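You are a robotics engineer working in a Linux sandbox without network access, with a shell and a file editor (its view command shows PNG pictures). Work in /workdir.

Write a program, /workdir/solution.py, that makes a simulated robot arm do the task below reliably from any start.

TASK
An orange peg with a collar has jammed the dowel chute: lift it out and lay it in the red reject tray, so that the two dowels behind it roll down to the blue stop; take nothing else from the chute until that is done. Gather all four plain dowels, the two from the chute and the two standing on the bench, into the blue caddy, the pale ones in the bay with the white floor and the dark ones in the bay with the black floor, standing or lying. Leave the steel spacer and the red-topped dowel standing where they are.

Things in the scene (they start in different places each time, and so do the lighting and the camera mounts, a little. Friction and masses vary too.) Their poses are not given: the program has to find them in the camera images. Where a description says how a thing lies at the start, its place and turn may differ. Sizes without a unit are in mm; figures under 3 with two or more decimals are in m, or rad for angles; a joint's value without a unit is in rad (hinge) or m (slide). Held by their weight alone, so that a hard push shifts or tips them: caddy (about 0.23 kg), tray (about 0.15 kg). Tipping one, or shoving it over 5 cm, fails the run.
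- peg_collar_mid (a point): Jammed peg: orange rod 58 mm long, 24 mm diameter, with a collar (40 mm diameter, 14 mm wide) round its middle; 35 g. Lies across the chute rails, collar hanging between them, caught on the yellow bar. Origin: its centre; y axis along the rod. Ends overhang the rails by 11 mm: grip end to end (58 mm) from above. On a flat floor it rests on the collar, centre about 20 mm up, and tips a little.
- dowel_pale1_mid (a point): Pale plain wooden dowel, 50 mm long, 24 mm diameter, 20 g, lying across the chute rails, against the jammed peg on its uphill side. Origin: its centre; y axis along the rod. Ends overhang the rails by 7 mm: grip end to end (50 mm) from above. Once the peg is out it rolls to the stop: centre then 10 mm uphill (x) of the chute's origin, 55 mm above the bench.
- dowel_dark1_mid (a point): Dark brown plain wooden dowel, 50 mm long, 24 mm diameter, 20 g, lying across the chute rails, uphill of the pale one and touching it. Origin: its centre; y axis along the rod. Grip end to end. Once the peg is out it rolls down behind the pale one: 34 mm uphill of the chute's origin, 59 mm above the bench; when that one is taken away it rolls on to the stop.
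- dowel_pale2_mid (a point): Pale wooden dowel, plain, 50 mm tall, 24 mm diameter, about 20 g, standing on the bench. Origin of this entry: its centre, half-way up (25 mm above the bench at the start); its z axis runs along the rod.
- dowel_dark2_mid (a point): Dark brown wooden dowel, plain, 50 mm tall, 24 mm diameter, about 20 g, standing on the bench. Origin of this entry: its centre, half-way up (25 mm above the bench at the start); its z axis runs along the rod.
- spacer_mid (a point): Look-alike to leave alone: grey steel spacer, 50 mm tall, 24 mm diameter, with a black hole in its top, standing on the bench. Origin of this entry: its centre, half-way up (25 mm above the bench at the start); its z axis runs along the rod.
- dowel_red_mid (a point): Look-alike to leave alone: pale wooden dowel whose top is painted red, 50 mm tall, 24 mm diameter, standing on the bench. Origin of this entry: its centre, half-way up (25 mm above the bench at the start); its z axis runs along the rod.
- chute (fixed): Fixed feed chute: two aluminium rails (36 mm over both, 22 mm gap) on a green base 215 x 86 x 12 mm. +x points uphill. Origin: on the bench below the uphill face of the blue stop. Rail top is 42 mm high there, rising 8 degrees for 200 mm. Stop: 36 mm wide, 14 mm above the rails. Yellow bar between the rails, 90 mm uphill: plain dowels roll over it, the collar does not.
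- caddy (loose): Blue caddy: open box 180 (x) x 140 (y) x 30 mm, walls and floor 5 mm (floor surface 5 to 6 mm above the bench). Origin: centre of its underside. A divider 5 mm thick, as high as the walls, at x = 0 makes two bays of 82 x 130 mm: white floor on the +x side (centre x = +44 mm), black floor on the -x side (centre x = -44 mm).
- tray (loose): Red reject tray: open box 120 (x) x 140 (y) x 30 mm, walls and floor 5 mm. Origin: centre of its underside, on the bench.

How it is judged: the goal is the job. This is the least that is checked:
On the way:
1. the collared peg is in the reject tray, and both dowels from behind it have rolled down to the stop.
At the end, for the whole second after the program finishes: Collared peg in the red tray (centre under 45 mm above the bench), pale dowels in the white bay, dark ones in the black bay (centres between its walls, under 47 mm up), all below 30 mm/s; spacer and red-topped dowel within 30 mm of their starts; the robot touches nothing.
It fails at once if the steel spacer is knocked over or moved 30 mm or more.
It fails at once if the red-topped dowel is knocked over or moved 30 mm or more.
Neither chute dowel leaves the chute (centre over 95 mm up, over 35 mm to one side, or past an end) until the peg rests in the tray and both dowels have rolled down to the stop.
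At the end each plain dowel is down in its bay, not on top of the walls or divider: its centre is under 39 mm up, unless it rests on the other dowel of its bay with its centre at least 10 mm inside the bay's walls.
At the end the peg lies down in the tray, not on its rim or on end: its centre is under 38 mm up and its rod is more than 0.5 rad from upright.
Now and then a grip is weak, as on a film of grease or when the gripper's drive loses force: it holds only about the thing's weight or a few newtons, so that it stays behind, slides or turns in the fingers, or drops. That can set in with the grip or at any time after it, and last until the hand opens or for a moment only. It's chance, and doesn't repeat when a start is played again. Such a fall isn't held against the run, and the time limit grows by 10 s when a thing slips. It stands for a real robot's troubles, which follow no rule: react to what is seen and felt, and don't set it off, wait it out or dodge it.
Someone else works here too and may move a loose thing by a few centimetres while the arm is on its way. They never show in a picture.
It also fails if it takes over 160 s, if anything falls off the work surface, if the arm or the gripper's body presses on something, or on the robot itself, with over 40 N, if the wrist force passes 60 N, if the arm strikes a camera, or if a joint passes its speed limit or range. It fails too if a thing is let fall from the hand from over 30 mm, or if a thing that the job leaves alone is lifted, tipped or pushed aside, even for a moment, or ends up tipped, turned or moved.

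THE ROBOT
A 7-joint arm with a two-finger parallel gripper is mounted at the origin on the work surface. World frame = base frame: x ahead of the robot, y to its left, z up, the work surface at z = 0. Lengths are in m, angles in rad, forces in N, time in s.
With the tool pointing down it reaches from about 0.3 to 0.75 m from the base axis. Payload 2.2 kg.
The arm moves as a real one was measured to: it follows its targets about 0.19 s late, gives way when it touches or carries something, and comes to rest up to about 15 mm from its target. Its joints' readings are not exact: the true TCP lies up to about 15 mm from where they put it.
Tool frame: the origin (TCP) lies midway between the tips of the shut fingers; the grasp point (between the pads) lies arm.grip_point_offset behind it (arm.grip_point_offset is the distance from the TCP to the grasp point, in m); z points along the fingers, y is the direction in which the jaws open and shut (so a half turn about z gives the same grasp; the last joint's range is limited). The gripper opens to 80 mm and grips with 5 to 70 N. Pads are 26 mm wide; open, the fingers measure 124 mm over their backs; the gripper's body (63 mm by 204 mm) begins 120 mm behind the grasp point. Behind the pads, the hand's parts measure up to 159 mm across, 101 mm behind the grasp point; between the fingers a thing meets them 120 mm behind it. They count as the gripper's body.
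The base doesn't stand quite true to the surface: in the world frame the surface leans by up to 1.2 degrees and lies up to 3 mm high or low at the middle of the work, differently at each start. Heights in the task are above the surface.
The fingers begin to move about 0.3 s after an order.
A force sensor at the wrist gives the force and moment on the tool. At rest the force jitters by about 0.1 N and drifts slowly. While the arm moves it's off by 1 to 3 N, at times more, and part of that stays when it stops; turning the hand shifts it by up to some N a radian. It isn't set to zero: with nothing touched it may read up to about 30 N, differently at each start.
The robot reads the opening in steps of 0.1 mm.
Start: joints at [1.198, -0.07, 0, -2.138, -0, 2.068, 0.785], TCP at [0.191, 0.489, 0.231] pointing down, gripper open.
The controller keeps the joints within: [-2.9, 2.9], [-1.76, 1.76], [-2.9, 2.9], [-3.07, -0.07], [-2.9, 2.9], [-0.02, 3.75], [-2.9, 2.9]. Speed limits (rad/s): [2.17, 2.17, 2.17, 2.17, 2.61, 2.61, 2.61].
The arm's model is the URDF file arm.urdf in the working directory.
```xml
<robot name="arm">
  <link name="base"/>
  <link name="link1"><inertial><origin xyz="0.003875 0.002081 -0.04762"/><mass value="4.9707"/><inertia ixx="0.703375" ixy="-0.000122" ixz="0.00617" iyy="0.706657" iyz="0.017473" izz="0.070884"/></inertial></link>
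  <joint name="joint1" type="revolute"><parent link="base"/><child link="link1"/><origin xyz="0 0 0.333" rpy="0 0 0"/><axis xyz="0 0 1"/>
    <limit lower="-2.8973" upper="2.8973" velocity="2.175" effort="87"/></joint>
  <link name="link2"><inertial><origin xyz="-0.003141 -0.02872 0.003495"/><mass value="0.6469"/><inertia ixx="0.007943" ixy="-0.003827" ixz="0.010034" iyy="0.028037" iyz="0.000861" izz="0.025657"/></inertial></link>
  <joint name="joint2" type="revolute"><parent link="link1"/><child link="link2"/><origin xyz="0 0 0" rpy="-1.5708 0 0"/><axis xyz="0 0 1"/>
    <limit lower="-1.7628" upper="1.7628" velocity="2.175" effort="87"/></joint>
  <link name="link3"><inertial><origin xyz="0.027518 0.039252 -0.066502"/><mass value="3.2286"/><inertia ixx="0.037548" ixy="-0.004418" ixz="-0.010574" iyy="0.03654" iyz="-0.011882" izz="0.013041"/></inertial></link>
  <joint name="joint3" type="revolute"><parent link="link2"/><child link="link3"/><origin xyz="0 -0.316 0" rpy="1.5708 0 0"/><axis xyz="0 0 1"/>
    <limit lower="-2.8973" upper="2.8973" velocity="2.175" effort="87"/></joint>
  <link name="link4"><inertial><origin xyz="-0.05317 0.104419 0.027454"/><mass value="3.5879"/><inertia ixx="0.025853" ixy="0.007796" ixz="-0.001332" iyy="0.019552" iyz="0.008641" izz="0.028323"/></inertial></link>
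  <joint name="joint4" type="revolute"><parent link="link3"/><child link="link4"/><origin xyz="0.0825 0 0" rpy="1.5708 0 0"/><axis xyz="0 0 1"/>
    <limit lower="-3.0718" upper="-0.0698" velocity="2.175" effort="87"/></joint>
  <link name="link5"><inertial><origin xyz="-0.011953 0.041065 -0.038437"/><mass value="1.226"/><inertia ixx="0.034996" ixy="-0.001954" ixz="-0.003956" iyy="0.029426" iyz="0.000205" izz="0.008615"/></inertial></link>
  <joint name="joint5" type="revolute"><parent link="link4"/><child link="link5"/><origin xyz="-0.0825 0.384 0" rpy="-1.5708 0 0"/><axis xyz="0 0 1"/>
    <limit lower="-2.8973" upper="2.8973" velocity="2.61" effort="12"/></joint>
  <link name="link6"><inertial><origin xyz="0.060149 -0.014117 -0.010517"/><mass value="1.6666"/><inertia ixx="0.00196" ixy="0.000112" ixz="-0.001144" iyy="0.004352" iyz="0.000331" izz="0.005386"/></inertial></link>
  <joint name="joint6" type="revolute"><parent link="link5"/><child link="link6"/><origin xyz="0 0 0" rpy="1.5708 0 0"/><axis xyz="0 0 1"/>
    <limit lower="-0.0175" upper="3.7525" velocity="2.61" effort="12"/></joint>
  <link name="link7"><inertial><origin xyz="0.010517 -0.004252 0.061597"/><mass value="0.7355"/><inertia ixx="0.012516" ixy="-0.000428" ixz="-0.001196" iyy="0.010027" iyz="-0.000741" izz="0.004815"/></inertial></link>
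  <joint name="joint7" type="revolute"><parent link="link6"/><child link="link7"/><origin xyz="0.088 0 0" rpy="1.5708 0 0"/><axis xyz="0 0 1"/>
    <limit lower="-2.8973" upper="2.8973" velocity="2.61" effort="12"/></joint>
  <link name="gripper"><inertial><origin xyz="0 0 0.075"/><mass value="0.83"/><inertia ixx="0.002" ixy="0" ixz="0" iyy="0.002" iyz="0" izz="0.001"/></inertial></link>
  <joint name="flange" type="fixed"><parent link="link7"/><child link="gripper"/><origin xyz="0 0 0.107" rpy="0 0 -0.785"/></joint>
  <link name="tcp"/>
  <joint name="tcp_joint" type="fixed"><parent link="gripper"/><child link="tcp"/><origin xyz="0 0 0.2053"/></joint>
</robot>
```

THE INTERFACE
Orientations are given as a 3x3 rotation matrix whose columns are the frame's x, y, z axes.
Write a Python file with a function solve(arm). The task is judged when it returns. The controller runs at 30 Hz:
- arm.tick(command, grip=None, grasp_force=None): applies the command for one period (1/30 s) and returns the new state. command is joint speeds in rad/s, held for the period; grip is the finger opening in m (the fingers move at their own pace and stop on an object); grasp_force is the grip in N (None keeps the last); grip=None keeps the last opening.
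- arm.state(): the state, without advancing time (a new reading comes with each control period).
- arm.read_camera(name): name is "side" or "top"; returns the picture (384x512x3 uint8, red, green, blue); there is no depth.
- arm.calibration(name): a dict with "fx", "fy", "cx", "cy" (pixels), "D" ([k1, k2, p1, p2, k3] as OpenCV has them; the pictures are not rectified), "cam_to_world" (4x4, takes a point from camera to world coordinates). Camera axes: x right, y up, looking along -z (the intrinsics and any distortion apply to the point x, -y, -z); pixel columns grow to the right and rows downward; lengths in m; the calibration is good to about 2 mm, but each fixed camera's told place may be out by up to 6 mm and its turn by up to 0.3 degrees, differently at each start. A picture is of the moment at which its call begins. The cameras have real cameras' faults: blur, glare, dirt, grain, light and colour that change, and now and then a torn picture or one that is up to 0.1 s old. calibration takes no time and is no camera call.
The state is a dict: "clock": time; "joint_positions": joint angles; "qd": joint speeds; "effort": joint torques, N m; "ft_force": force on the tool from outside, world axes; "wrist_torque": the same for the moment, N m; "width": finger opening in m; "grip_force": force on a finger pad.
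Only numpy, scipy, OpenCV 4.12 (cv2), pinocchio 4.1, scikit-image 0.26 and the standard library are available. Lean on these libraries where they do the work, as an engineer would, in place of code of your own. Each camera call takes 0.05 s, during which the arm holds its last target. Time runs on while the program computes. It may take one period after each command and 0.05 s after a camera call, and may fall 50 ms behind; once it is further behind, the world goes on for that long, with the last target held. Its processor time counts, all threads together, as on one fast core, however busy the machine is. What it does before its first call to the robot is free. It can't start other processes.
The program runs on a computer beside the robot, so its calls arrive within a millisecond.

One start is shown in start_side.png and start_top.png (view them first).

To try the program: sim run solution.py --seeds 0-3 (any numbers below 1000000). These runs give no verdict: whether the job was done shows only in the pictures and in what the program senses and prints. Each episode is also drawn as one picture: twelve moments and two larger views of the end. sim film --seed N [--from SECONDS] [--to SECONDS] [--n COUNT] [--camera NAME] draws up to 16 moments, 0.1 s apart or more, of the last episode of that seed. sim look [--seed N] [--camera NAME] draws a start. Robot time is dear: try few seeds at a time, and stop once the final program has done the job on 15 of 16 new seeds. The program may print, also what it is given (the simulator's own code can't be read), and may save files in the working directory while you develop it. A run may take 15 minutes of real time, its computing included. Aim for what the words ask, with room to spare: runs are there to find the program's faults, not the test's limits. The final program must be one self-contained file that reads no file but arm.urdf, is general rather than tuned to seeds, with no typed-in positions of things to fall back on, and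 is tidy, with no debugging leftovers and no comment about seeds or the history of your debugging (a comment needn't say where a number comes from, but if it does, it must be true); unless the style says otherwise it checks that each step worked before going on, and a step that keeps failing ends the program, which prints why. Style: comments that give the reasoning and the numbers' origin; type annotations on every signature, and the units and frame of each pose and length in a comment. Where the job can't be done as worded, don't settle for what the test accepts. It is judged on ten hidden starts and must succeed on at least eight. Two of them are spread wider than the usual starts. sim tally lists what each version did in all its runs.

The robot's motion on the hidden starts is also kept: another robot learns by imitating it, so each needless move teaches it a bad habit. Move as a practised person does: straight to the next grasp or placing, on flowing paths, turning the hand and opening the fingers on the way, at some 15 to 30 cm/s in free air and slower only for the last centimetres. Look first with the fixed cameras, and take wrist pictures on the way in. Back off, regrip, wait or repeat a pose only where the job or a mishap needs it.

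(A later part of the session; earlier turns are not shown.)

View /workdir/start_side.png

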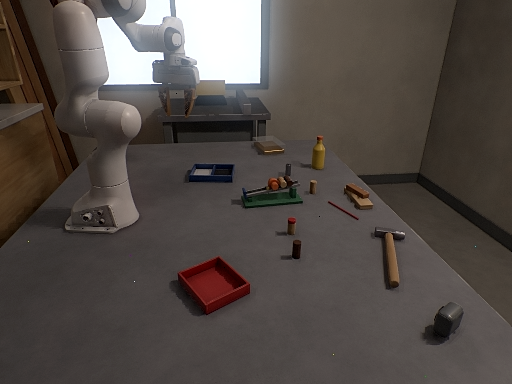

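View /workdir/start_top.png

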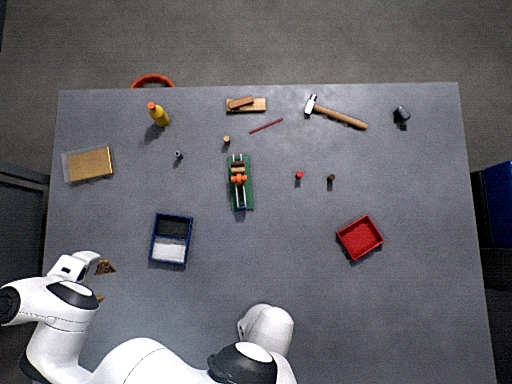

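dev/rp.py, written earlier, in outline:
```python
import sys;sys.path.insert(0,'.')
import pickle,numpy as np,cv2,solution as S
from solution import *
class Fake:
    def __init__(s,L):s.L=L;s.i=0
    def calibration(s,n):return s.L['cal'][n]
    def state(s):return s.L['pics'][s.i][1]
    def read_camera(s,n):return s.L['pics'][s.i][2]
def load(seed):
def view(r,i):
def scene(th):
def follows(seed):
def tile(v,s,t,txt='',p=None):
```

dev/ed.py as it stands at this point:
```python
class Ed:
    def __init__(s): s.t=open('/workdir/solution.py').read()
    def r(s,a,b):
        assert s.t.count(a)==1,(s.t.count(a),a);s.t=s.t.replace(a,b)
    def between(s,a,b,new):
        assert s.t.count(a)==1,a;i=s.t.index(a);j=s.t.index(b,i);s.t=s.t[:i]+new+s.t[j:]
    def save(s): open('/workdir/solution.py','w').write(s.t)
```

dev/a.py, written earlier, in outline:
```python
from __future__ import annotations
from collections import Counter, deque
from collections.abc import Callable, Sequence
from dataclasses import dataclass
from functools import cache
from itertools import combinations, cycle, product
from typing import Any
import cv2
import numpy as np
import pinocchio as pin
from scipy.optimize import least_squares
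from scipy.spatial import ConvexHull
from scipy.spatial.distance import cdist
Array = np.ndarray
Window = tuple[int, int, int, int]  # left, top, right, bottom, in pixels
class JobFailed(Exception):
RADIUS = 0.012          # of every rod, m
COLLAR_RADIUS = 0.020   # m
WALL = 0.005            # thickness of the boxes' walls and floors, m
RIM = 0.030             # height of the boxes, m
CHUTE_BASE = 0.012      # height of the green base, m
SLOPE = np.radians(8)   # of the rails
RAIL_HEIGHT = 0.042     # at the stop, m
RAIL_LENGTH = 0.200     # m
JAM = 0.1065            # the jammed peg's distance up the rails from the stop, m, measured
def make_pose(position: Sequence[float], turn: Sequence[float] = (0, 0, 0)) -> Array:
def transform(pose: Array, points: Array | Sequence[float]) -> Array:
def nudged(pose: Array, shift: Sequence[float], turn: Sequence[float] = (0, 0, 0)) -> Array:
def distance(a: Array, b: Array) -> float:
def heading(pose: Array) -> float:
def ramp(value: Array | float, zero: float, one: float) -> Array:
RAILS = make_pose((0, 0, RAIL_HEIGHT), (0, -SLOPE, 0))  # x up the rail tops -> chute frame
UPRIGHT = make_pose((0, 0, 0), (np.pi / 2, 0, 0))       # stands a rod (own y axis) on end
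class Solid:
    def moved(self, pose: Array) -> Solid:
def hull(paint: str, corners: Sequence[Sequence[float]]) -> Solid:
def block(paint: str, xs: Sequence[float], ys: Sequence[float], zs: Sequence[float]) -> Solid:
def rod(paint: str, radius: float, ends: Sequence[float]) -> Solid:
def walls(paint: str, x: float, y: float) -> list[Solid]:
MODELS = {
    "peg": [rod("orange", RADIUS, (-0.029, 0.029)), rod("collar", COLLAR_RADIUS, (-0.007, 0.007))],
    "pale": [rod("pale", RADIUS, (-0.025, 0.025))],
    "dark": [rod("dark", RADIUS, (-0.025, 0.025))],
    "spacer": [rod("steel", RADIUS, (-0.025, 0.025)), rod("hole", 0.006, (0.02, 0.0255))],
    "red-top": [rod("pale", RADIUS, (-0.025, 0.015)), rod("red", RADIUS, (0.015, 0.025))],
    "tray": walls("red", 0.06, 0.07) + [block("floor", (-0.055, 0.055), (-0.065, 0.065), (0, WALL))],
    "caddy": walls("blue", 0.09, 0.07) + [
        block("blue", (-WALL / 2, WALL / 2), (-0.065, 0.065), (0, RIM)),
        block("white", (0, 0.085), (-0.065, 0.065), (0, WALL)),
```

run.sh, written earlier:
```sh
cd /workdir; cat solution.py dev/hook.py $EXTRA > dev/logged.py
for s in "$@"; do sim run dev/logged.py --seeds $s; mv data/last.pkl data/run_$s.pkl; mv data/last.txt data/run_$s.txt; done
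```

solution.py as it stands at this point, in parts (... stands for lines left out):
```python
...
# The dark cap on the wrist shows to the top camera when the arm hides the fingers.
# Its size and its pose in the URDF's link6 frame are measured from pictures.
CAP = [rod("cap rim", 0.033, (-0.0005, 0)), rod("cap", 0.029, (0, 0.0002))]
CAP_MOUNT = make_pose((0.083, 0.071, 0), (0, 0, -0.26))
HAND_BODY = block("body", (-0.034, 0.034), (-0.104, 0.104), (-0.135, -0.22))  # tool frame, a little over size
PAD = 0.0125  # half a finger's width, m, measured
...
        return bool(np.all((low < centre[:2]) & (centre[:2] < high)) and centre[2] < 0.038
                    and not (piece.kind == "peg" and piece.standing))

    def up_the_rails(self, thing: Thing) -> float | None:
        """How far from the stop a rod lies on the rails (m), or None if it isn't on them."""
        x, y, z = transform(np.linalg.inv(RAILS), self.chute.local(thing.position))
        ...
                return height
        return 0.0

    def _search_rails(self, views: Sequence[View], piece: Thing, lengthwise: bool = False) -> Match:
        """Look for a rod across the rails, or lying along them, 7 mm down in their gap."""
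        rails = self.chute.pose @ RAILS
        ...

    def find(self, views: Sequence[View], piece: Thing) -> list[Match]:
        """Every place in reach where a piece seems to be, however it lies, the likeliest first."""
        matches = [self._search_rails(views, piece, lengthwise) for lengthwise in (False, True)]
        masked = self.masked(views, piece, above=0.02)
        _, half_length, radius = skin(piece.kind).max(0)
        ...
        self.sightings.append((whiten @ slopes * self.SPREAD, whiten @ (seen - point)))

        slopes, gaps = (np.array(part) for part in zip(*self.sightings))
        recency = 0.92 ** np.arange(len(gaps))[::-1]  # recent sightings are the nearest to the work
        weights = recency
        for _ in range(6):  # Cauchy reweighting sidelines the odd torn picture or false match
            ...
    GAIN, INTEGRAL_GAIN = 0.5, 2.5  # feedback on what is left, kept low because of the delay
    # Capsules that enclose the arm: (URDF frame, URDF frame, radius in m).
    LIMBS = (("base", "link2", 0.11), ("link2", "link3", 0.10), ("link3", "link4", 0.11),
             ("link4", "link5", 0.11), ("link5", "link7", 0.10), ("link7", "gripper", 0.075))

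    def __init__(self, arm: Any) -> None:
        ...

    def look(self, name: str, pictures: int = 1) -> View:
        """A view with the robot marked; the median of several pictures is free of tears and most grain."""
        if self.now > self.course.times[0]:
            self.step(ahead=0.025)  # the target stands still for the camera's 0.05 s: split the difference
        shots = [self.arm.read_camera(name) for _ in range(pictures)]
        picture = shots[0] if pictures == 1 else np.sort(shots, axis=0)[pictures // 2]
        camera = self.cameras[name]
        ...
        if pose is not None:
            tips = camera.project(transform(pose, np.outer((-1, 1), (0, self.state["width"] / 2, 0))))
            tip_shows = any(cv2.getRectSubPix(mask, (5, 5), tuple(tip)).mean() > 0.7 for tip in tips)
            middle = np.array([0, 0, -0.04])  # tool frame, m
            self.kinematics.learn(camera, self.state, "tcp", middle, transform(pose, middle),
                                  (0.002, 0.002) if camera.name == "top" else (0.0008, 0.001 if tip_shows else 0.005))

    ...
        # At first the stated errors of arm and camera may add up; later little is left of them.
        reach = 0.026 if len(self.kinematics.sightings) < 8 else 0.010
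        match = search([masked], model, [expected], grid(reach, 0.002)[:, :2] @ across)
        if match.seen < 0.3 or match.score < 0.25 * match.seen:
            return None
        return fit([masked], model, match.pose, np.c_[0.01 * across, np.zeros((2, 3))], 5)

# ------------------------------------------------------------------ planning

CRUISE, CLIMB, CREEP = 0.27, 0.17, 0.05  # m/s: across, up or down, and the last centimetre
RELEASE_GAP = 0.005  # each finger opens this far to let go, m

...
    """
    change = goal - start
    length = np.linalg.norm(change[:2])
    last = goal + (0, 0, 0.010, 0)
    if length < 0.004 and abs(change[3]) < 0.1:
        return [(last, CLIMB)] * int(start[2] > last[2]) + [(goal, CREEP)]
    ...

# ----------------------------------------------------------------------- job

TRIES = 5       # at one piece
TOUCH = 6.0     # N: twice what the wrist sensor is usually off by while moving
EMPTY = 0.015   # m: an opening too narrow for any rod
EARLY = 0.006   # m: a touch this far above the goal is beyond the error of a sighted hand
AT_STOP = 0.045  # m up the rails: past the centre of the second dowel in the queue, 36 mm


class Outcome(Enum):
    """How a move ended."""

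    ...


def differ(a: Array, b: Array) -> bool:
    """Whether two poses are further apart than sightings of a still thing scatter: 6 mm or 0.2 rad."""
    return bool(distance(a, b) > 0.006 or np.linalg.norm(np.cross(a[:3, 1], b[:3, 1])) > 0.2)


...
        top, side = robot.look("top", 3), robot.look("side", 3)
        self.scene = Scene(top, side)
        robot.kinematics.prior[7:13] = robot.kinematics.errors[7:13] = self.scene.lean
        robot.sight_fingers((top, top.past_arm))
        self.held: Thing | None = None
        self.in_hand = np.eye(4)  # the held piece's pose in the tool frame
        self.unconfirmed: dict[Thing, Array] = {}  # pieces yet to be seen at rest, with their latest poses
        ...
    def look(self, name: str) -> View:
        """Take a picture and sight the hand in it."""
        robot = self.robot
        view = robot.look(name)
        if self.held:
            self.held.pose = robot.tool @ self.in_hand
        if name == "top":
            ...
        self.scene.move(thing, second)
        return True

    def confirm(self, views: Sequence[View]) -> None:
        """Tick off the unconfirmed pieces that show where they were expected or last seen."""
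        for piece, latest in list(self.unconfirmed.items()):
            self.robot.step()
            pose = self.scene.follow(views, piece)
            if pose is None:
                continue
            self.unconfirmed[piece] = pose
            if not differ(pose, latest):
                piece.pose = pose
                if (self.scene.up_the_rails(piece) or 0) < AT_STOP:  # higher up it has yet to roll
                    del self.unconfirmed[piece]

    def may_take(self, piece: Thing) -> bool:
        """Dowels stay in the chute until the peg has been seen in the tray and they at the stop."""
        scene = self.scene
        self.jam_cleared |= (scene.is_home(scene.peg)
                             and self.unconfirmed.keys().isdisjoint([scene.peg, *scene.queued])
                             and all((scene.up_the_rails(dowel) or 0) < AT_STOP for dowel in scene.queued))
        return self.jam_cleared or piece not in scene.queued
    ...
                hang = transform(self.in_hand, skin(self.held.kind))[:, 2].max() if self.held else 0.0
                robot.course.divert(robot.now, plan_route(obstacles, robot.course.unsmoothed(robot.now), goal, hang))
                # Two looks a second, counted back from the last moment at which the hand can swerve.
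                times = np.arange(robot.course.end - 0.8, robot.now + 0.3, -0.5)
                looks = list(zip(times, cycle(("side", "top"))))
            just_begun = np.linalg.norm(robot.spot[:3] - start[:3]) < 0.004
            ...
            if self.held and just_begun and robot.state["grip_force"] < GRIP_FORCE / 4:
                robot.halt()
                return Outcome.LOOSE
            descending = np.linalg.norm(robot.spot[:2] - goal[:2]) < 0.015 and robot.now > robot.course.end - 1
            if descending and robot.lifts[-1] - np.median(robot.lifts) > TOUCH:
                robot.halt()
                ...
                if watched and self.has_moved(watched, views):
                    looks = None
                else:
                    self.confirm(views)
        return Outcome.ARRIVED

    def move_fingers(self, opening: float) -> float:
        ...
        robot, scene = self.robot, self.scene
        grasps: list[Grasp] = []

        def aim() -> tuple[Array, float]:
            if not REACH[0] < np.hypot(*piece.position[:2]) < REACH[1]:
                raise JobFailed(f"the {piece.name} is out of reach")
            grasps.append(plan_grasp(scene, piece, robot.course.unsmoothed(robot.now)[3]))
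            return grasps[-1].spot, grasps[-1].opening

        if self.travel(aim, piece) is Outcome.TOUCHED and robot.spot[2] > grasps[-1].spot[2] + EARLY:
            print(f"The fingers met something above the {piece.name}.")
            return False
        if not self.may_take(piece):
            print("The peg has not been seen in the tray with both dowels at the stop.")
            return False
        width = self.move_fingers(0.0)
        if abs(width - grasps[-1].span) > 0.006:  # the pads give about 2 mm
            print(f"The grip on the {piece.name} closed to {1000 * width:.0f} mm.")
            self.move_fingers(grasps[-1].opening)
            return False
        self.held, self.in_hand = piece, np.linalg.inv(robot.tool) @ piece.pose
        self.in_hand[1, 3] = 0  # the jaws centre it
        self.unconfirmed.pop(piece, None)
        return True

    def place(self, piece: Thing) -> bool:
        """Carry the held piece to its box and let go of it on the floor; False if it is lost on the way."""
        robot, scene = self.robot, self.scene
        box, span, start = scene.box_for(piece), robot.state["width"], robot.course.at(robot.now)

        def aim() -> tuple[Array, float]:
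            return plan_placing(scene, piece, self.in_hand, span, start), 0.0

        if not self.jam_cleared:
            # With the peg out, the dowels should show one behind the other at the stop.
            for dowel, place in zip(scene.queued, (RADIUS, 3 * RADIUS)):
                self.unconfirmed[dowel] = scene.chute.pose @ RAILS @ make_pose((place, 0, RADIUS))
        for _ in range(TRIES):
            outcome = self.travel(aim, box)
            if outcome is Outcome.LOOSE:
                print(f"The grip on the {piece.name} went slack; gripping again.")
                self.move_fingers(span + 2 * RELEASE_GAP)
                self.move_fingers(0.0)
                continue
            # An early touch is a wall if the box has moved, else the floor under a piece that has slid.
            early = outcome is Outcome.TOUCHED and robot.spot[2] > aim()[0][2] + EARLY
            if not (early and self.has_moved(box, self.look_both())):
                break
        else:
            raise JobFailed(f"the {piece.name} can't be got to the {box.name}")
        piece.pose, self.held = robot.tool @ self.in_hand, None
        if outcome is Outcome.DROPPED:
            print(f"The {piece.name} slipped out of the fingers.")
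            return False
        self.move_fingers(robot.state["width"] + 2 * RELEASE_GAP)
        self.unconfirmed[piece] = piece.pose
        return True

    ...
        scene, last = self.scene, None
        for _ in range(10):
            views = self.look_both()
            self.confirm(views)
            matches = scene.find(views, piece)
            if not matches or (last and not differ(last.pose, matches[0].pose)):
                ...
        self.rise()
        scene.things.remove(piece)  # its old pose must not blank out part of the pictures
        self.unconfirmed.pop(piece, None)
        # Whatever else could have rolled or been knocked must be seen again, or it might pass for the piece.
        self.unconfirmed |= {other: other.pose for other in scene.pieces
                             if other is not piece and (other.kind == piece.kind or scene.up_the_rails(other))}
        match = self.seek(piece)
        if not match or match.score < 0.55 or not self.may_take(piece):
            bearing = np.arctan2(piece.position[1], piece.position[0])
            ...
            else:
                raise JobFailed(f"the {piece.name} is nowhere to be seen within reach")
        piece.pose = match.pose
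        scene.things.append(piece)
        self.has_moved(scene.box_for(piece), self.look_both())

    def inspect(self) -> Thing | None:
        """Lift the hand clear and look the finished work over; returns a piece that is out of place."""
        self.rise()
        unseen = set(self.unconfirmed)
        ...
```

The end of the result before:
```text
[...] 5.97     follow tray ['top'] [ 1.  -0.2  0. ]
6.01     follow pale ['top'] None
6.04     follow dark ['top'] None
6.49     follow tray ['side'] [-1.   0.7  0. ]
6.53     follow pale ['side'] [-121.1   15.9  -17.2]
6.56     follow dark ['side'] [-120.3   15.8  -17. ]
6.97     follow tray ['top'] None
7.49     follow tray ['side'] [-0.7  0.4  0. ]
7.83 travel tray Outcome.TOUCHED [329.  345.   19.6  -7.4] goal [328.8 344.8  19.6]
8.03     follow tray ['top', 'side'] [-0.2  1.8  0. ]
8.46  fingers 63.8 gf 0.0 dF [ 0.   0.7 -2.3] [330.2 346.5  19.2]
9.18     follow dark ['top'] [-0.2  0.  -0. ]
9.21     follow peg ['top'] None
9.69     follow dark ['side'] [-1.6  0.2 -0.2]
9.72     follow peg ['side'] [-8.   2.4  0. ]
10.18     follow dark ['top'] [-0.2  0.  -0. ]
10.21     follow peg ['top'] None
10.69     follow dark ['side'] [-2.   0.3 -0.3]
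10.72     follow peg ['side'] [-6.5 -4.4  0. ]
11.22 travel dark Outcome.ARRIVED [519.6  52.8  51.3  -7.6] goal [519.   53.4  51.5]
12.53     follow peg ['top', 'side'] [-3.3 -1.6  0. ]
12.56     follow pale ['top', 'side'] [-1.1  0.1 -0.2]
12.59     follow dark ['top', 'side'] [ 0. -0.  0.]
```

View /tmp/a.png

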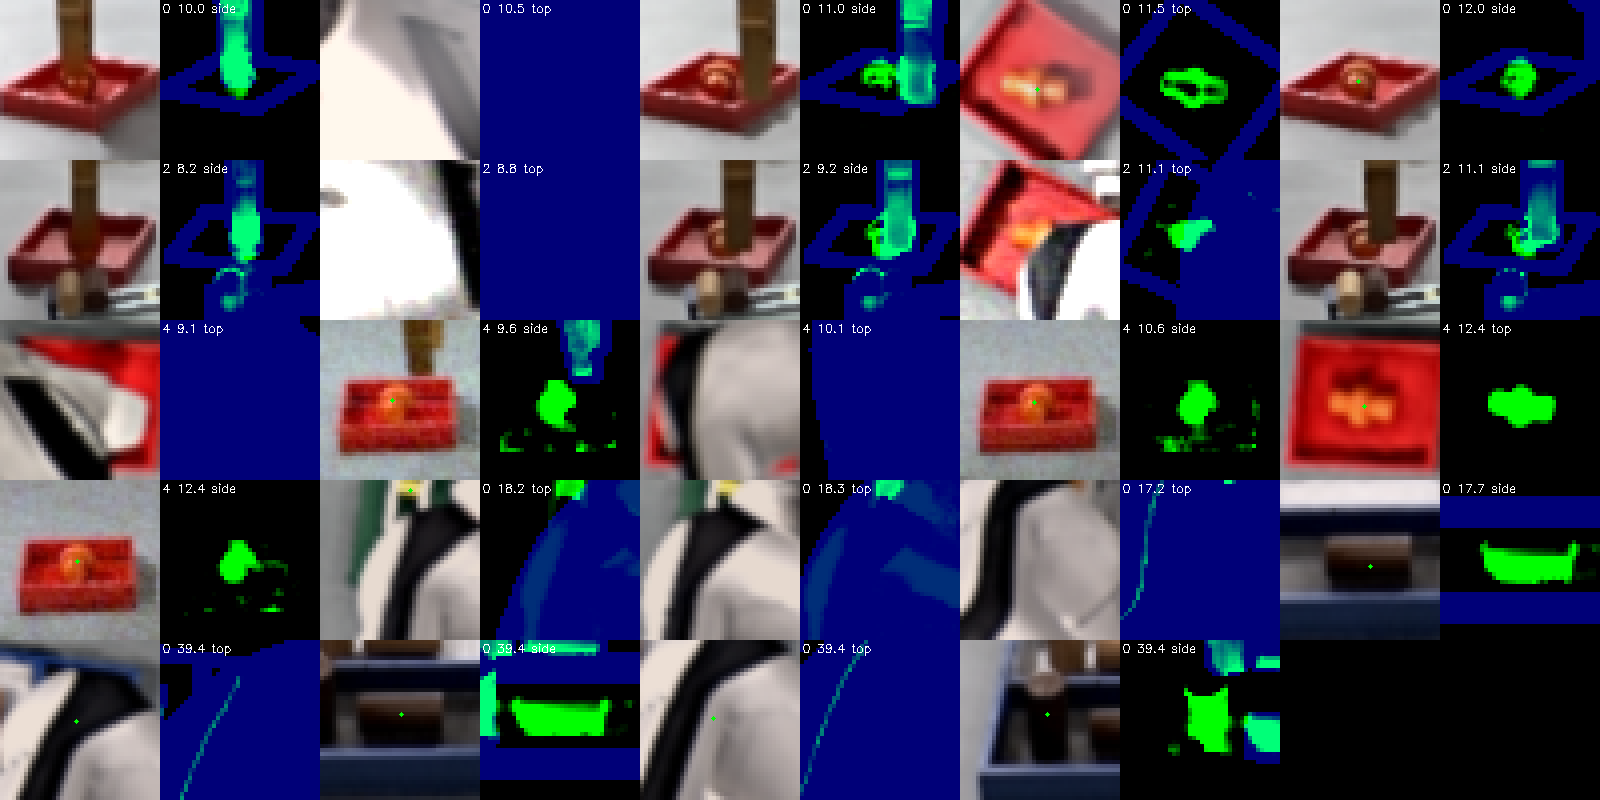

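```bash
cd /workdir; grep sight data/run_4.txt; cat > dev/cal.py <<'E'
import sys;sys.path.insert(0,'dev')
from rp import *
k=Kinematics();rows=[];seeds=sys.argv[1:];N=len(seeds);tags=[]
for si,seed in enumerate(seeds):
    L,r=load(seed);print(seed,L['prior'][7:13]*1e3)
    for n,st,fr,loc,seen,sc in L['sight']:
        c=r.cameras[n];q=st['joint_positions'];pose=k.pose(q,fr,L['prior']);loc=CAP_MOUNT[:3,3] if fr=='link6' else loc;p=transform(pose,loc);J=k.jacobian(q,fr);bj=J[:3]-pin.skew(p-pose[:3,3])@J[3:]
        A=np.zeros((3,15*N+3));A[:,15*si:15*si+15]=np.c_[bj,np.eye(3),-pin.skew(p),np.eye(3,2)*(n=='top')]*k.SPREAD
        if fr=='link6':A[:,-3:]=pose[:3,:3]*.01
        ray=transform(c.to_camera,p);U=np.c_[np.eye(2),-ray[:2]/ray[2]]@c.to_camera[:3,:3];sm=U@bj@st['qd']
        W=np.linalg.inv(np.linalg.cholesky(np.diag(np.square(sc))+np.outer(sm,sm)*1e-4));rows.append((np.c_[U@A,sm*.02],U@(seen-p),W));tags.append((seed,n,fr))
A,b,W=map(np.array,zip(*rows));w=np.ones(len(b));WA=W@A;Wb=np.einsum('nab,nb->na',W,b)
for i in range(20):
    H=np.eye(A.shape[2])+np.einsum('n,nai,naj->ij',w,WA,WA);x=np.linalg.solve(H,np.einsum('n,nai,na->i',w,WA,Wb));w=1/(1+((Wb-WA@x)**2).sum(1)/4)
print('cap',x[-4:-1]*10,'+-',np.sqrt(np.diag(np.linalg.inv(H)))[-4:-1]*10,'dt ms',x[-1]*20);print(x[:-4].reshape(N,15)*k.SPREAD*1e3)
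res=(b-A@x)*1e3
for t in sorted(set(tags)):
    m=[u==t for u in tags];print(t,sum(m),np.median(res[m],0),np.percentile(abs(res[m]),80,axis=0),abs(res[m]).max(0))
E
python3 dev/cal.py 0 1 2 4
```

```text
1.71      sight side tcp [-8.6 -3.1 -9. ] -> [-0.9 -1.   0.4] tcp corr [-8.1 -2.7 -9.4] 0.001
2.19      sight top link6 [ 1.3 10.   0.4] -> [-0.8  2.6  1.4] tcp corr [ -7.8   4.2 -10.2] 0.0015
2.71      sight side tcp [-3.5  0.2 -0.5] -> [-2.   2.1  0.1] tcp corr [ -9.3   4.4 -10.5] 0.001
3.19      sight top link6 [  3.9 -10.2   0.6] -> [ 4.  -4.5  0.3] tcp corr [ -9.2   2.4 -10.5] 0.0015
3.71      sight side tcp [-1.9  0.5  0.5] -> [-0.5  0.3  0.3] tcp corr [-10.8   4.2 -10.9] 0.001
5.89      sight top link6 [ 3.  -6.   0.5] -> [ 1.2 -1.5  0.6] tcp corr [-10.7   0.6 -11.1] 0.0015
6.89      sight top link6 [3.6 0.5 0.7] -> [ 2.8 -0.1  1.1] tcp corr [ -9.8  -3.9 -10. ] 0.0015
7.83      sight top link6 [2.3 1.9 0.5] -> [1.7 1.  0.7] tcp corr [-8.1 -6.8 -9.6] 0.0015
9.09      sight top link6 [1.7 1.  0.3] -> [1.3 0.8 0.5] tcp corr [-7.5 -6.2 -9.9] 0.0015
9.61      sight side tcp [-3.5  1.9  3.2] -> [-2.9  1.9  1.6] tcp corr [-8.9 -4.3 -8.3] 0.001
10.09      sight top link6 [ 1.7 -0.8  0.3] -> [ 1.6 -0.8  0.4] tcp corr [-10.2  -1.8  -8.7] 0.0015
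10.61      sight side tcp [-0.8  0.8  1.4] -> [-0.8  0.7  1. ] tcp corr [-11.1   0.5  -8.9] 0.001
12.29      sight top link6 [ 0.6 -1.7  0.1] -> [ 0.6 -0.5 -0.3] tcp corr [-10.9  -0.4  -8.8] 0.0015
12.41      sight side tcp [-1.1  0.2  0.2] -> [-0.3  0.2 -0.3] tcp corr [-11.8  -0.4  -8.3] 0.001
0 [ 0.2 -0.2 -3.  -9.1 -6.6 -0. ]
1 [ 0.2  0.  -2.7  1.8 -8.6 -0. ]
2 [-0.1 -0.2  2.2 -9.   3.7  0. ]
4 [ 0.2  0.1 -3.7  2.5 -8.9 -0. ]
cap [ 7.2 -1.9  5. ] +- [1.3 1.8 0.9] dt ms -0.38717319444370074
[[ -0.    5.5   3.   -7.9   5.6  -8.    0.    1.4   0.4   0.1  -1.5   1.5   0.   -0.2   0.1]
 [  3.5   2.   -0.5 -12.1   7.2  -8.    0.   -3.1   5.    0.8   0.9   1.5   1.1   0.8   0.4]
 [  0.5   3.9   1.4  -4.3  -3.   -6.3  -0.    0.5   1.9   0.1   0.6   3.6   0.2   0.3   0.3]
 [  1.4   6.6   1.9  -9.    3.   -3.1   0.   -3.9   1.3  -1.4  -0.2   0.1   0.4   0.    0.1]]
('0', 'side', 'tcp') 13 [0.  0.1] [0.6 1.4] [1.4 7.3]
('0', 'top', 'link6') 23 [0.  0.2] [0.9 1.1] [2.3 1.9]
('1', 'side', 'tcp') 46 [ 0.  -0.1] [0.4 1.7] [0.8 7. ]
('1', 'top', 'link6') 45 [0.2 0. ] [0.6 0.4] [4.1 0.9]
('2', 'side', 'tcp') 5 [ 0.1 -0.7] [0.3 2.4] [0.4 4.1]
('2', 'top', 'link6') 4 [-0.1 -0.4] [0.9 1.4] [1.7 1.9]
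('4', 'side', 'tcp') 6 [-0.3 -0. ] [0.4 0.6] [0.8 1.5]
('4', 'top', 'link6') 8 [ 0.2 -0.2] [0.3 1. ] [10.3  7. ]
```

```bash
cd /workdir; cat > dev/f0.py <<'E'
import sys;sys.path.insert(0,'dev')
from rp import *
out=[]
for s in range(20):
    d=pickle.load(open(f'data/start_{s}.pkl','rb'));L={'cal':d['cal'],'pics':[(n,d['state'],np.median(d['img'][n],0).astype('u1')) for n in('top','side')]}
    r=Robot(Fake(L));V=[view(r,0),view(r,1)];sc=Scene(*V);r.kinematics.errors[7:13]=sc.lean;A=[];b=[];print('%2d'%s,end=' ')
    for v in V:
        ac=v.camera.to_camera[:2,:3];m=search([(v,v.past_arm)],fingers(.08),[r.tool],grid(.026,.002)[:,:2]@ac);p=fit([(v,v.past_arm)],fingers(.08),m.pose,np.c_[.01*ac,np.zeros((2,3))],6)
        print('%.2f %.2f'%(m.seen,m.score/m.seen),(p-r.tool)[:3,3]*1e3,end=' ');ray=transform(v.camera.to_camera,p[:3,3]);U=np.c_[np.eye(2),-ray[:2]/ray[2]]@v.camera.to_camera[:3,:3];A.append(U);b.append(U@(p-r.tool)[:3,3])
        u=v.camera.project(transform(p,(0,0,-.05))).round().astype(int);w=(*(u-32),*(u+32));im=np.clip(crop(v.image,w)[...,::-1]*140,0,255);im[...,0]*=crop(v.past_arm,w)*.5+.5;im=cv2.resize(im.astype('u1'),None,fx=3,fy=3)
        for f in fingers(.08):cv2.polylines(im,[cv2.convexHull(((v.camera.project(transform(p,f.corners))-u+32.5)*3).astype('i4'))],True,(0,255,0))
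        out.append(im)
    x,rs=np.linalg.lstsq(np.vstack(A),np.hstack(b),rcond=None)[:2];print(x*1e3,np.sqrt(rs)*1e3)
sheet(out,8)
# cap tilt
T=[]
for seed in(0,1,4):
    L,r=load(seed)
    for i,(n,st,im) in enumerate(L['pics']):
        if n=='top' and st['clock']>1:
            v=view(r,i);l6=r.kinematics.pose(st['joint_positions'],'link6');m=(v,np.ones_like(v.past_arm));p=r._locate(m,CAP,l6@CAP_MOUNT)
            if p is None:continue
            p=fit([m],CAP,p,FREE[[0,1,3,4]],12);T.append((np.linalg.inv(l6)@p)[:3,1])
print(np.median(T,0)*100,np.std(T,0)*100)
E
python3 dev/f0.py
```

View /tmp/a.png

```text
 0 0.14 0.82 [-3.3 -7.4 -0.6] 1.00 0.59 [-2.3 -2.5 -6.6] [-3.  -4.4 -6.2] [1.3]
 1 0.07 0.82 [-8.7 -4.8 -1.6] 1.00 0.92 [-8.4 -0.9 -4.9] [-8.6 -3.4 -4.3] [0.7]
 2 0.13 0.63 [-2.4 -7.4 -0.3] 1.00 0.63 [ 0.  -3.2 -6.5] [-1.5 -4.3 -6.3] [2.3]
 3 0.12 0.84 [ -6.8 -13.1  -1.4] 1.00 0.58 [-4.7 -3.  -8.9] [-5.8 -9.7 -7.5] [2.5]
 4 0.15 0.84 [-7.2 -9.5 -1.5] 1.00 0.42 [ -6.6  -3.9 -10.2] [-7.3 -5.2 -9.9] [1.2]
 5 0.13 0.43 [ -6.5 -11.   -1. ] 1.00 0.88 [-8.1 -1.1 -5.8] [-7.1 -9.6 -4. ] [0.4]
 6 0.19 0.88 [-6.9 -8.9 -1.2] 1.00 0.86 [ -4.7  -4.6 -12.3] [ -6.8  -2.7 -12.6] [2.7]
 7 0.14 0.71 [ -9.9 -11.5  -2.3] 1.00 0.79 [-7.8 -2.7 -8.7] [-8.9 -8.6 -7.4] [2.3]
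 8 0.19 0.50 [ -7.6 -12.8  -0.9] 1.00 0.87 [-5.6 -3.  -8.3] [-6.7 -9.7 -6.7] [2.6]
 9 0.11 0.81 [-2.9 -2.8 -0.5] 1.00 0.87 [-6.  -1.2 -4.8] [-4.7 -1.  -4.8] [2.]
10 0.17 0.81 [-6.8 -7.1 -1. ] 1.00 0.47 [-5.6 -2.9 -8.1] [-6.6 -3.5 -8. ] [1.7]
11 0.05 0.49 [-8.3 -6.8 -1.6] 1.00 0.87 [-11.1  -1.1  -5.4] [-9.6 -5.6 -4.4] [1.5]
12 0.10 0.83 [-8.9 -6.5 -1.4] 1.00 0.89 [-11.2  -0.3  -4.9] [-9.9 -5.5 -3.8] [1.1]
13 0.11 0.56 [-4.1 -3.8 -0.6] 1.00 0.80 [-3.3 -0.9 -3.4] [-3.8 -2.6 -3. ] [0.9]
14 0.12 0.79 [-11.7  -7.9  -1.7] 1.00 0.49 [-10.4  -1.4  -7.3] [-11.2  -5.4  -6.4] [1.7]
15 0.11 0.85 [ -8.4 -10.5  -1.6] 1.00 0.47 [-5.9 -2.5 -7.8] [-7.2 -7.7 -6.6] [2.6]
16 0.19 0.80 [ -9.2 -13.7  -2. ] 1.00 0.63 [-10.6  -3.   -9.7] [ -9.8 -10.6  -8.1] [0.2]
17 0.11 0.75 [-12.5  -7.5  -2. ] 1.00 0.52 [-11.7  -1.3  -7.3] [-12.2  -5.1  -6.5] [1.3]
18 0.12 0.66 [-9.3 -7.6 -1.7] 1.00 0.79 [-4.6 -2.8 -7.5] [-7.2 -4.4 -7.1] [4.]
19 0.18 0.88 [ -5.5 -11.3  -0.9] 1.00 0.74 [-2.8 -2.8 -7.2] [-4.2 -8.4 -5.9] [2.8]
[17.3 98.3  1.1] [4.7 0.6 6.3]
```

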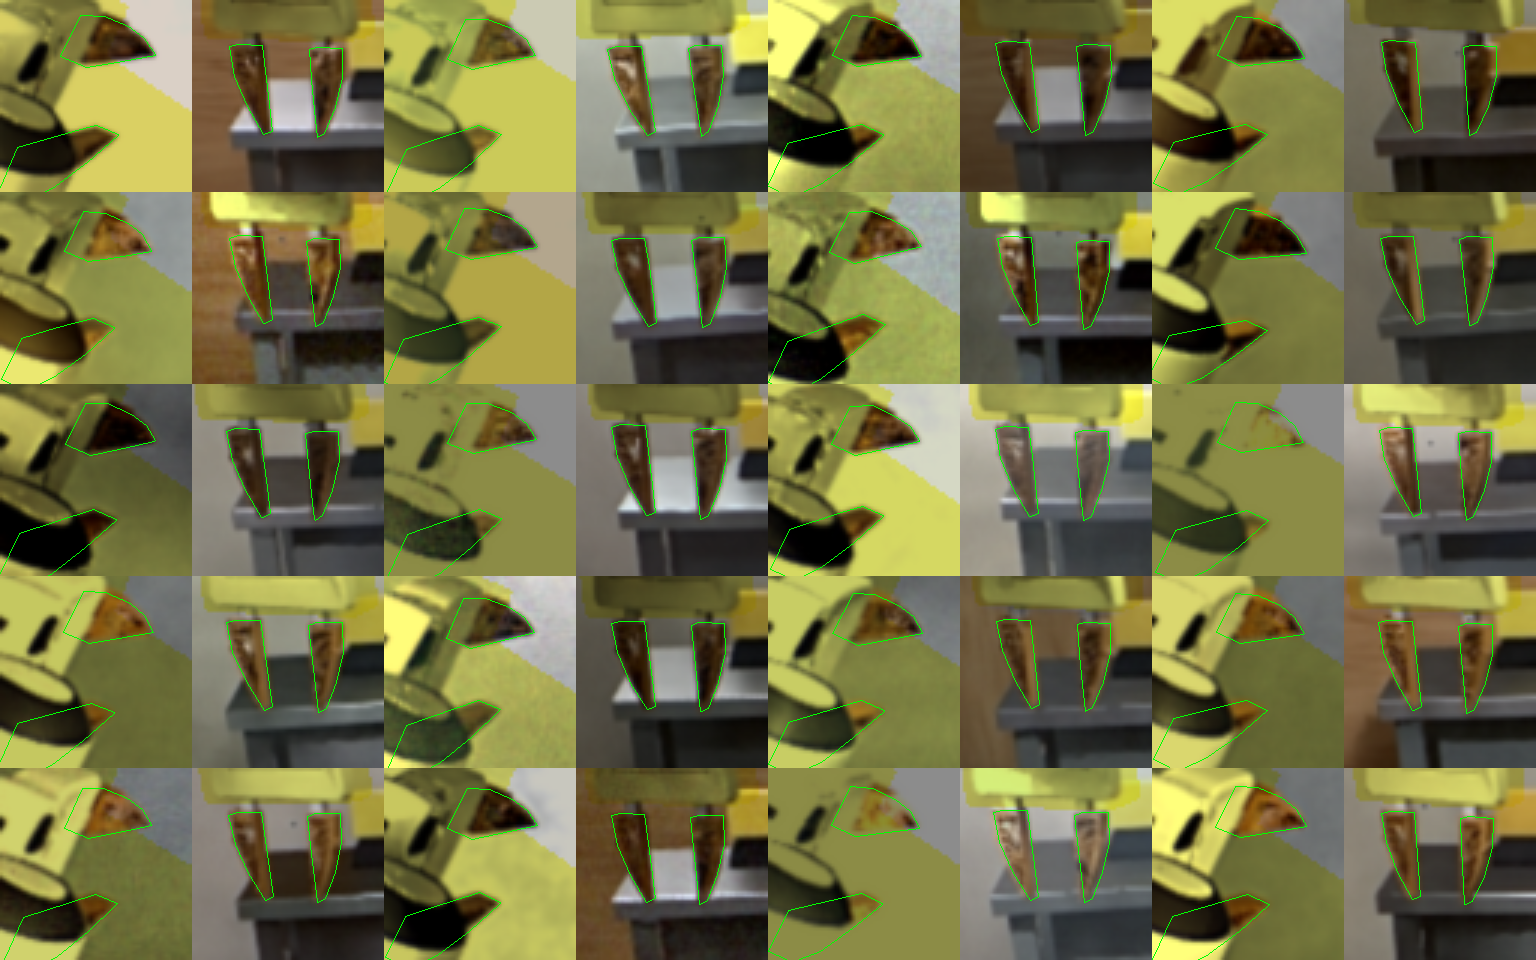

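```bash
cd /workdir; python3 - <<'E'
import sys;sys.path.insert(0,'dev')
from ed import Ed
e=Ed()
e.r("make_pose((0.083, 0.071, 0), (0, 0, -0.26))","make_pose((0.090, 0.069, 0.005), (0, 0, -0.18))")
e.r("match.seen < 0.3 or","match.seen < 0.05 or")
e.r('''        if self.now > self.course.times[0]:
            self.step(ahead=0.025)  # the target stands still for the camera's 0.05 s: split the difference
''','')
e.r("        view = robot.look(name)\n","        robot.step(ahead=0.025)  # the target stands still for the camera's 0.05 s: split the difference\n        view = robot.look(name)\n")
e.r("        robot.sight_fingers((top, top.past_arm))\n","        for view in (top, side):\n            robot.sight_fingers((view, view.past_arm))\n")
e.r('''            middle = np.array([0, 0, -0.04])  # tool frame, m
''','''            middle = np.array([0, 0, -0.03])  # of what shows, tool frame, m
''')
e.r("recency = 0.92","recency = 0.96")
e.r('("link4", "link5", 0.11), ("link5", "link7", 0.10), ("link7", "gripper", 0.075)','("link4", "link5", 0.11), ("link5", "link7", 0.085), ("link7", "gripper", 0.075)')
e.between("    def _search_rails","        is_box = ",'''    def _search_rails(self, views: Sequence[View], piece: Thing, pose: Array, reach: float) -> Match:
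        """Look for a rod up to `reach` (m) along the rails from a pose."""
        uphill = (self.chute.pose @ RAILS)[:3, 0]
        masked = self.masked(views, piece, above=1)
        match = search(masked, piece.model, [pose], np.outer(np.arange(-reach, reach, 0.001), uphill))
        match.pose = fit(masked, piece.model, match.pose, 0.01 * np.r_[uphill, 0, 0, 0][None], 3)
        return match

    def find_on_rails(self, views: Sequence[View], piece: Thing) -> Match:
        """Look for a rod anywhere across the rails, or lying along them 7 mm down in their gap."""
        across = self.across_rails(RAIL_LENGTH / 2)
        along = across @ make_pose((0, 0, -0.007), (0, 0, np.pi / 2))
        usual, odd = (self._search_rails(views, piece, pose, RAIL_LENGTH / 2 - RADIUS) for pose in (across, along))
        return odd if odd.score > usual.score + 0.2 else usual

    def follow(self, views: Sequence[View], thing: Thing) -> Array | None:
        """A thing's pose if it shows within a few centimetres of where it was."""
        if self.up_the_rails(thing) is not None:
            match = self._search_rails(views, thing, thing.pose, 0.03)
            return match.pose if match.quality > GOOD_MATCH else None
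''')
e.r("        matches = [self._search_rails(views, piece, lengthwise) for lengthwise in (False, True)]","        matches = [self.find_on_rails(views, piece)]")
e.r("    def up_the_rails(",'''    def across_rails(self, place: float) -> Array:
        """The pose of a rod lying across the rails, `place` (m) from the stop."""
        return self.chute.pose @ RAILS @ make_pose((place, 0, RADIUS))

    def up_the_rails(''')
e.between("    def confirm(","    # Moving.",'''    def confirm(self, views: Sequence[View]) -> None:
        """Tick off the unconfirmed pieces that show where they were expected or last seen."""
        for piece, latest in list(self.unconfirmed.items()):
            self.robot.step()
            pose = self.scene.follow(views, piece)
            if pose is not None and distance(pose, latest) < 1.5 * SCATTER:
                piece.pose = self.unconfirmed.pop(piece)
            elif pose is not None:
                self.unconfirmed[piece] = pose

    def may_take(self, piece: Thing) -> bool:
        """Dowels stay in the chute until the peg is down in the tray and they have been seen at the stop."""
        scene = self.scene
        self.jam_cleared |= scene.is_home(scene.peg) and all(
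            dowel not in self.unconfirmed and (scene.up_the_rails(dowel) or 0) < AT_STOP for dowel in scene.queued)
        return self.jam_cleared or piece not in scene.queued

''')
e.between("TRIES = 5","class Outcome",'''TRIES = 5        # at one piece
TOUCH = 4.0      # N: above what the wrist sensor is usually off by while moving
EMPTY = 0.015    # m: an opening too narrow for any rod
SCATTER = 0.006  # m: the most that sightings of a still thing, or of the hand, are usually out by
AT_STOP = 0.045  # m up the rails: past the centre of the second dowel in the queue, at 36 mm


''')
e.r('''scatter: 6 mm or 0.2 rad."""
    return bool(distance(a, b) > 0.006 or''','''scatter, or turned by 0.2 rad."""
    return bool(distance(a, b) > SCATTER or''')
e.r("grasps[-1].spot[2] + EARLY","grasps[-1].spot[2] + SCATTER")
e.r('print("The peg has not been seen in the tray with both dowels at the stop.")','print("The dowels have not both been seen at the stop.")')
e.between("        def aim() -> tuple[Array, float]:\n            return plan_placing","        piece.pose, self.held = robot.tool",'''        def aim() -> tuple[Array, float]:
            # Aimed a little low, so that the floor is felt and the piece never falls.
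            return plan_placing(scene, piece, self.in_hand, span, start) - (0, 0, SCATTER, 0), 0.0

        if piece is scene.peg and not self.jam_cleared:
            # With the peg out, the dowels should show one behind the other at the stop.
            for dowel, place in zip(filter(scene.up_the_rails, scene.queued), (RADIUS, 3 * RADIUS)):
                self.unconfirmed[dowel] = dowel.pose = scene.across_rails(place)
        touched_at = np.inf
        for _ in range(TRIES):
            outcome = self.travel(aim, box)
            if outcome is Outcome.LOOSE:
                print(f"The grip on the {piece.name} went slack; gripping again.")
                self.move_fingers(span + 2 * RELEASE_GAP)
                self.move_fingers(0.0)
            elif outcome is Outcome.TOUCHED and robot.spot[2] > aim()[0][2] + 2.5 * SCATTER:
                # Too early: a wall if the box has moved, a false alarm if it doesn't
                # happen twice, and otherwise the floor under a piece that has slid.
                print(f"The {piece.name} touched down early.")
                if not self.has_moved(box, self.look_both()) and abs(robot.spot[2] - touched_at) < SCATTER:
                    break
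                touched_at = robot.spot[2]
            else:
                break
        else:
            raise JobFailed(f"the {piece.name} can't be got into the {box.name}")
''')
e.r('''            self.confirm(views)
            matches = scene.find''','''            for dowel in scene.queued:
                # After a mishap the chute's dowels may be anywhere on the rails.
                if dowel is not piece and scene.up_the_rails(dowel):
                    match = scene.find_on_rails(views, dowel)
                    if match.quality > GOOD_MATCH:
                        dowel.pose = match.pose
                        self.unconfirmed.pop(dowel, None)
            self.confirm(views)
            matches = scene.find''')
e.r('''        # Whatever else could have rolled or been knocked must be seen again, or it might pass for the piece.
        self.unconfirmed |= {other: other.pose for other in scene.pieces
                             if other is not piece and (other.kind == piece.kind or scene.up_the_rails(other))}
''','''        # Its mate may have rolled or been knocked, and would then pass for it.
        self.unconfirmed |= {other: other.pose for other in scene.things if other.kind == piece.kind}
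''')
e.r('''        scene.things.append(piece)
''','''        scene.things.append(piece)
        if scene.is_home(scene.peg) and any((scene.up_the_rails(dowel) or 0) > AT_STOP for dowel in scene.queued):
            if not self.jam_cleared:
                raise JobFailed("the peg is out, but the dowels have not rolled down to the stop")
''')
e.r("last = goal + (0, 0, 0.010, 0)","last = goal + (0, 0, 0.020 if hang else 0.010, 0)  # a load is to meet the floor at creeping speed")
e.r("0.27, 0.17, 0.05  # m/s: across, up or down, and the last centimetre","0.27, 0.17, 0.04  # m/s: across, up or down, and the last centimetres")
e.r("robot.course.end - 0.8, robot.now + 0.3, -0.5","robot.course.times[-2] + 0.1, robot.now + 0.3, -0.5")
e.r("descending = np.linalg.norm(robot.spot[:2] - goal[:2]) < 0.015 and robot.now > robot.course.end - 1","descending = np.linalg.norm(robot.spot[:2] - goal[:2]) < 0.015 and robot.now > robot.course.end - 1.3")
e.save()
E
sh dev/run.sh 2 4 11 12; python3 dev/cal.py 2 4 11 12; grep -hE "travel|fingers" data/run_{4,11}.txt
```

```text
seed 2: ran (42.73 s, 1.38 s of it while the program computed)
  peaks (forces smoothed over 0.04 s; joint_speed as a share of its limit): {'wrist_N': 7.39, 'joint_speed': 0.48}; upsets: ['tray was moved 19 mm at 2.8 s']
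  printed:
    The tray has moved by 18 mm.
    The dark dowel does not show where it was put.
    Done: the peg is in the tray and the four dowels are in their bays.
seed 2 drawn, picture: /workdir/pics/film_28_2.png
1 run
seed 4: ran (49.87 s, 2.05 s of it while the program computed)
  peaks (forces smoothed over 0.04 s; joint_speed as a share of its limit): {'wrist_N': 19.74, 'joint_speed': 0.63}
  printed:
    The grip on the dark dowel went slack; gripping again.
    The dark dowel touched down early.
    The dark dowel touched down early.
    The grip on the dark dowel closed to 3 mm.
    Done: the peg is in the tray and the four dowels are in their bays.
seed 4 drawn, picture: /workdir/pics/film_29_4.png
1 run
seed 11: ran (50.83 s, 1.21 s of it while the program computed)
  peaks (forces smoothed over 0.04 s; joint_speed as a share of its limit): {'wrist_N': 7.3, 'joint_speed': 0.49}
  printed:
    The tray has moved by 6 mm.
    The pale dowel does not show where it was put.
    The dark dowel does not show where it was put.
    Stopped: the dark dowel is nowhere to be seen within reach.
seed 11 drawn, picture: /workdir/pics/film_30_11.png
1 run
seed 12: ran (38.38 s, 0.63 s of it while the program computed)
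  peaks (forces smoothed over 0.04 s; joint_speed as a share of its limit): {'wrist_N': 8.57, 'joint_speed': 0.51}
  printed:
    Done: the peg is in the tray and the four dowels are in their bays.
seed 12 drawn, picture: /workdir/pics/film_31_12.png
1 run
2 [-0.1 -0.2  2.2 -9.   3.7  0. ]
4 [ 0.2  0.1 -3.7  2.5 -8.9 -0. ]
11 [-0.1  0.1  2.6  2.8  5.7  0. ]
12 [-0.4  0.1  8.3  4.9 17.4  0. ]
cap [-1.2  3.5 -1.2] +- [1.1 1.6 0.9] dt ms -0.6840296789854978
[[ -2.1   1.    5.2  -6.6   0.3 -13.3  -0.    3.4  -0.5   0.1  -2.4  -0.   -0.7   0.3   0. ]
 [  0.5   4.5   4.3 -13.8   4.9  -6.6  -0.   -1.1   1.6  -1.6   2.5  -1.7   0.1   0.2   0.2]
 [  1.9   6.7   5.   -9.8   4.6  -7.5  -0.   -5.2  -3.5   5.2   0.5   1.6   0.6   0.9  -0.8]
 [  0.3  -0.5   6.8 -15.3   2.7  -5.8   0.   -4.8   4.5   0.9   3.5   2.8   0.2   0.4   0.3]]
('11', 'side', 'tcp') 23 [-0.1 -0.1] [0.8 1.7] [ 1.3 21.8]
('11', 'top', 'link6') 20 [ 0.1 -0. ] [0.5 1.1] [2.  1.8]
('11', 'top', 'tcp') 1 [-2.1 -2.2] [2.1 2.2] [2.1 2.2]
('12', 'side', 'tcp') 11 [-0.2 -0.2] [0.6 1. ] [1.1 1.6]
('12', 'top', 'link6') 19 [-0.2 -0.4] [1.2 0.6] [1.8 1.1]
('12', 'top', 'tcp') 1 [ 2.9 -1.1] [2.9 1.1] [2.9 1.1]
('2', 'side', 'tcp') 18 [0.1 0.3] [0.3 1.2] [0.7 4.4]
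('2', 'top', 'link6') 25 [ 0.2 -0.1] [0.7 0.8] [7.8 1.3]
('2', 'top', 'tcp') 1 [-1.4  3.6] [1.4 3.6] [1.4 3.6]
('4', 'side', 'tcp') 26 [ 0.1 -0.2] [0.5 0.8] [0.9 2.8]
('4', 'top', 'link6') 38 [-0.1  0. ] [0.6 0.7] [10.6  5.8]
('4', 'top', 'tcp') 1 [1.  0.8] [1.  0.8] [1.  0.8]
4.39 travel peg Outcome.ARRIVED [577.1  45.9  57.6  -7.5] goal [576.3  45.8  56.7]
5.06  fingers 56.2 gf 20.0 dF [ 0.2 -0.1  0.3] [576.   45.8  56.8]
7.96 travel tray Outcome.TOUCHED [329.  345.8  13.4  -7.5] goal [328.3 344.8  13.4]
8.39  fingers 64.3 gf 0.0 dF [ 1.8  2.4 -9.8] [328.9 345.8  13.5]
11.22 travel dark Outcome.ARRIVED [515.4  53.4  51.2  -7.5] goal [515.   53.9  50.9]
11.96  fingers 48.1 gf 20.0 dF [-0.  -0.1  1. ] [515.   53.3  50.6]
14.72 travel caddy Outcome.TOUCHED [ 400.  -282.2    9.3   63.2] goal [ 400.6 -281.     9.3]
15.16  fingers 56.2 gf 0.0 dF [  2.6  -2.4 -11.3] [ 400.6 -282.4    9.6]
17.93 travel pale Outcome.ARRIVED [486.3  58.7  48.   -7.6] goal [486.   57.7  47.6]
18.66  fingers 48.1 gf 20.0 dF [-0.5 -0.   0.3] [485.6  58.6  47.4]
21.66 travel caddy Outcome.TOUCHED [ 359.6 -361.2    9.7   63.1] goal [ 359.4 -361.7    9.7]
22.09  fingers 56.2 gf 0.0 dF [ 0.9 -1.4 -5.8] [ 360.2 -361.8    9.8]
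24.76 travel dark Outcome.ARRIVED [ 605.7 -185.2   18.    63. ] goal [ 606.4 -184.6   17. ]
25.56  fingers 21.6 gf 20.0 dF [-0.2 -0.  -0.2] [ 605.7 -185.2   18. ]
25.73 travel caddy Outcome.LOOSE [ 605.9 -185.2   18.    62.9] goal [ 606.4 -184.6   18. ]
26.12  fingers 29.2 gf 0.0 dF [-0.   0.3  0.4] [ 606.6 -185.    18.2]
26.66  fingers 21.0 gf 20.0 dF [-0.   0.1 -0. ] [ 606.6 -184.9   17.9]
28.81 travel caddy Outcome.TOUCHED [ 386.6 -276.9   46.5   62.6] goal [ 386.4 -276.8   46.5]
29.44 travel caddy Outcome.TOUCHED [ 389.  -278.5   47.4   62.6] goal [ 386.4 -276.8   47.4]
30.11  fingers 29.1 gf 0.0 dF [-0.8  0.1 -2.7] [ 386.3 -276.4   47. ]
30.81 travel dark Outcome.ARRIVED [ 385.8 -275.1   46.7   63. ] goal [ 389.1 -277.5   46.6]
31.44  fingers 2.6 gf 0.0 dF [-0.3 -0.   0. ] [ 387.3 -276.2   47.9]
32.38  fingers 58.0 gf 0.0 dF [-0.3 -0.1 -0.3] [ 388.4 -277.    47. ]
41.48 travel pale Outcome.ARRIVED [576.6 238.4  17.9  52.2] goal [577.  238.5  17. ]
42.27  fingers 21.1 gf 20.0 dF [-0.3 -0.2  0.7] [576.6 238.4  17.9]
46.14 travel caddy Outcome.TOUCHED [ 404.4 -385.5   29.   -22.4] goal [ 404.6 -384.7   29. ]
46.58  fingers 28.8 gf 0.0 dF [  1.1  -2.7 -11.2] [ 405.5 -386.3   29.1]
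4.58 travel peg Outcome.ARRIVED [581.7 -63.6  57.   -6.8] goal [581.4 -62.7  56.7]
5.24  fingers 56.1 gf 20.0 dF [-0.3 -0.4  1.3] [582.  -60.9  57.1]
7.88 travel tray Outcome.TOUCHED [ 350.4 -283.1   12.8   -7.1] goal [ 351.1 -282.6   12.8]
8.31  fingers 64.2 gf 0.0 dF [  1.9  -3.3 -10.6] [ 351.  -283.5   13.1]
10.91 travel dark Outcome.ARRIVED [520.8 -53.9  51.4  -7. ] goal [520.1 -55.1  50.9]
11.64  fingers 47.9 gf 20.0 dF [-0.1  0.1  0.8] [520.1 -54.   50.6]
14.68 travel caddy Outcome.TOUCHED [423.2 339.2   7.4  47.1] goal [424.3 338.6   7.4]
15.11  fingers 56.1 gf 0.0 dF [ 1.9  0.7 -6.7] [424.3 339.    7.7]
18.07 travel pale Outcome.ARRIVED [490.8 -52.7  47.5  -6.9] goal [491.  -51.5  47.6]
18.81  fingers 47.9 gf 20.0 dF [-0.   0.1  0.3] [490.9 -52.1  47.5]
21.54 travel caddy Outcome.TOUCHED [360.9 274.    7.7  47.1] goal [362.8 272.2   7.7]
21.98  fingers 56.1 gf 0.0 dF [-0.5  0.7  0. ] [362.3 273.5   8.1]
24.57 travel dark Outcome.ARRIVED [637.5 262.6  18.8   2.5] goal [638.6 264.2  17. ]
25.38  fingers 21.5 gf 20.0 dF [-0.  -0.6  0.5] [637.5 262.3  17.9]
28.01 travel caddy Outcome.TOUCHED [383.9 372.4  22.8 -42.7] goal [384.6 372.   22.8]
28.44  fingers 29.6 gf 0.0 dF [-0.1  0.   0.5] [384.3 372.7  22.8]
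32.52 travel pale Outcome.ARRIVED [ 665.4 -230.6   17.9    2.1] goal [ 668.  -230.6   17. ]
33.33  fingers 21.6 gf 20.0 dF [-0.2 -0.2 -0.5] [ 666.  -230.4   17.8]
37.46 travel caddy Outcome.TOUCHED [323.6 308.   19.4 -42.9] goal [324.  308.2  19.4]
37.89  fingers 29.7 gf 0.0 dF [-0.6  0.6  0. ] [324.1 308.5  19.7]
```

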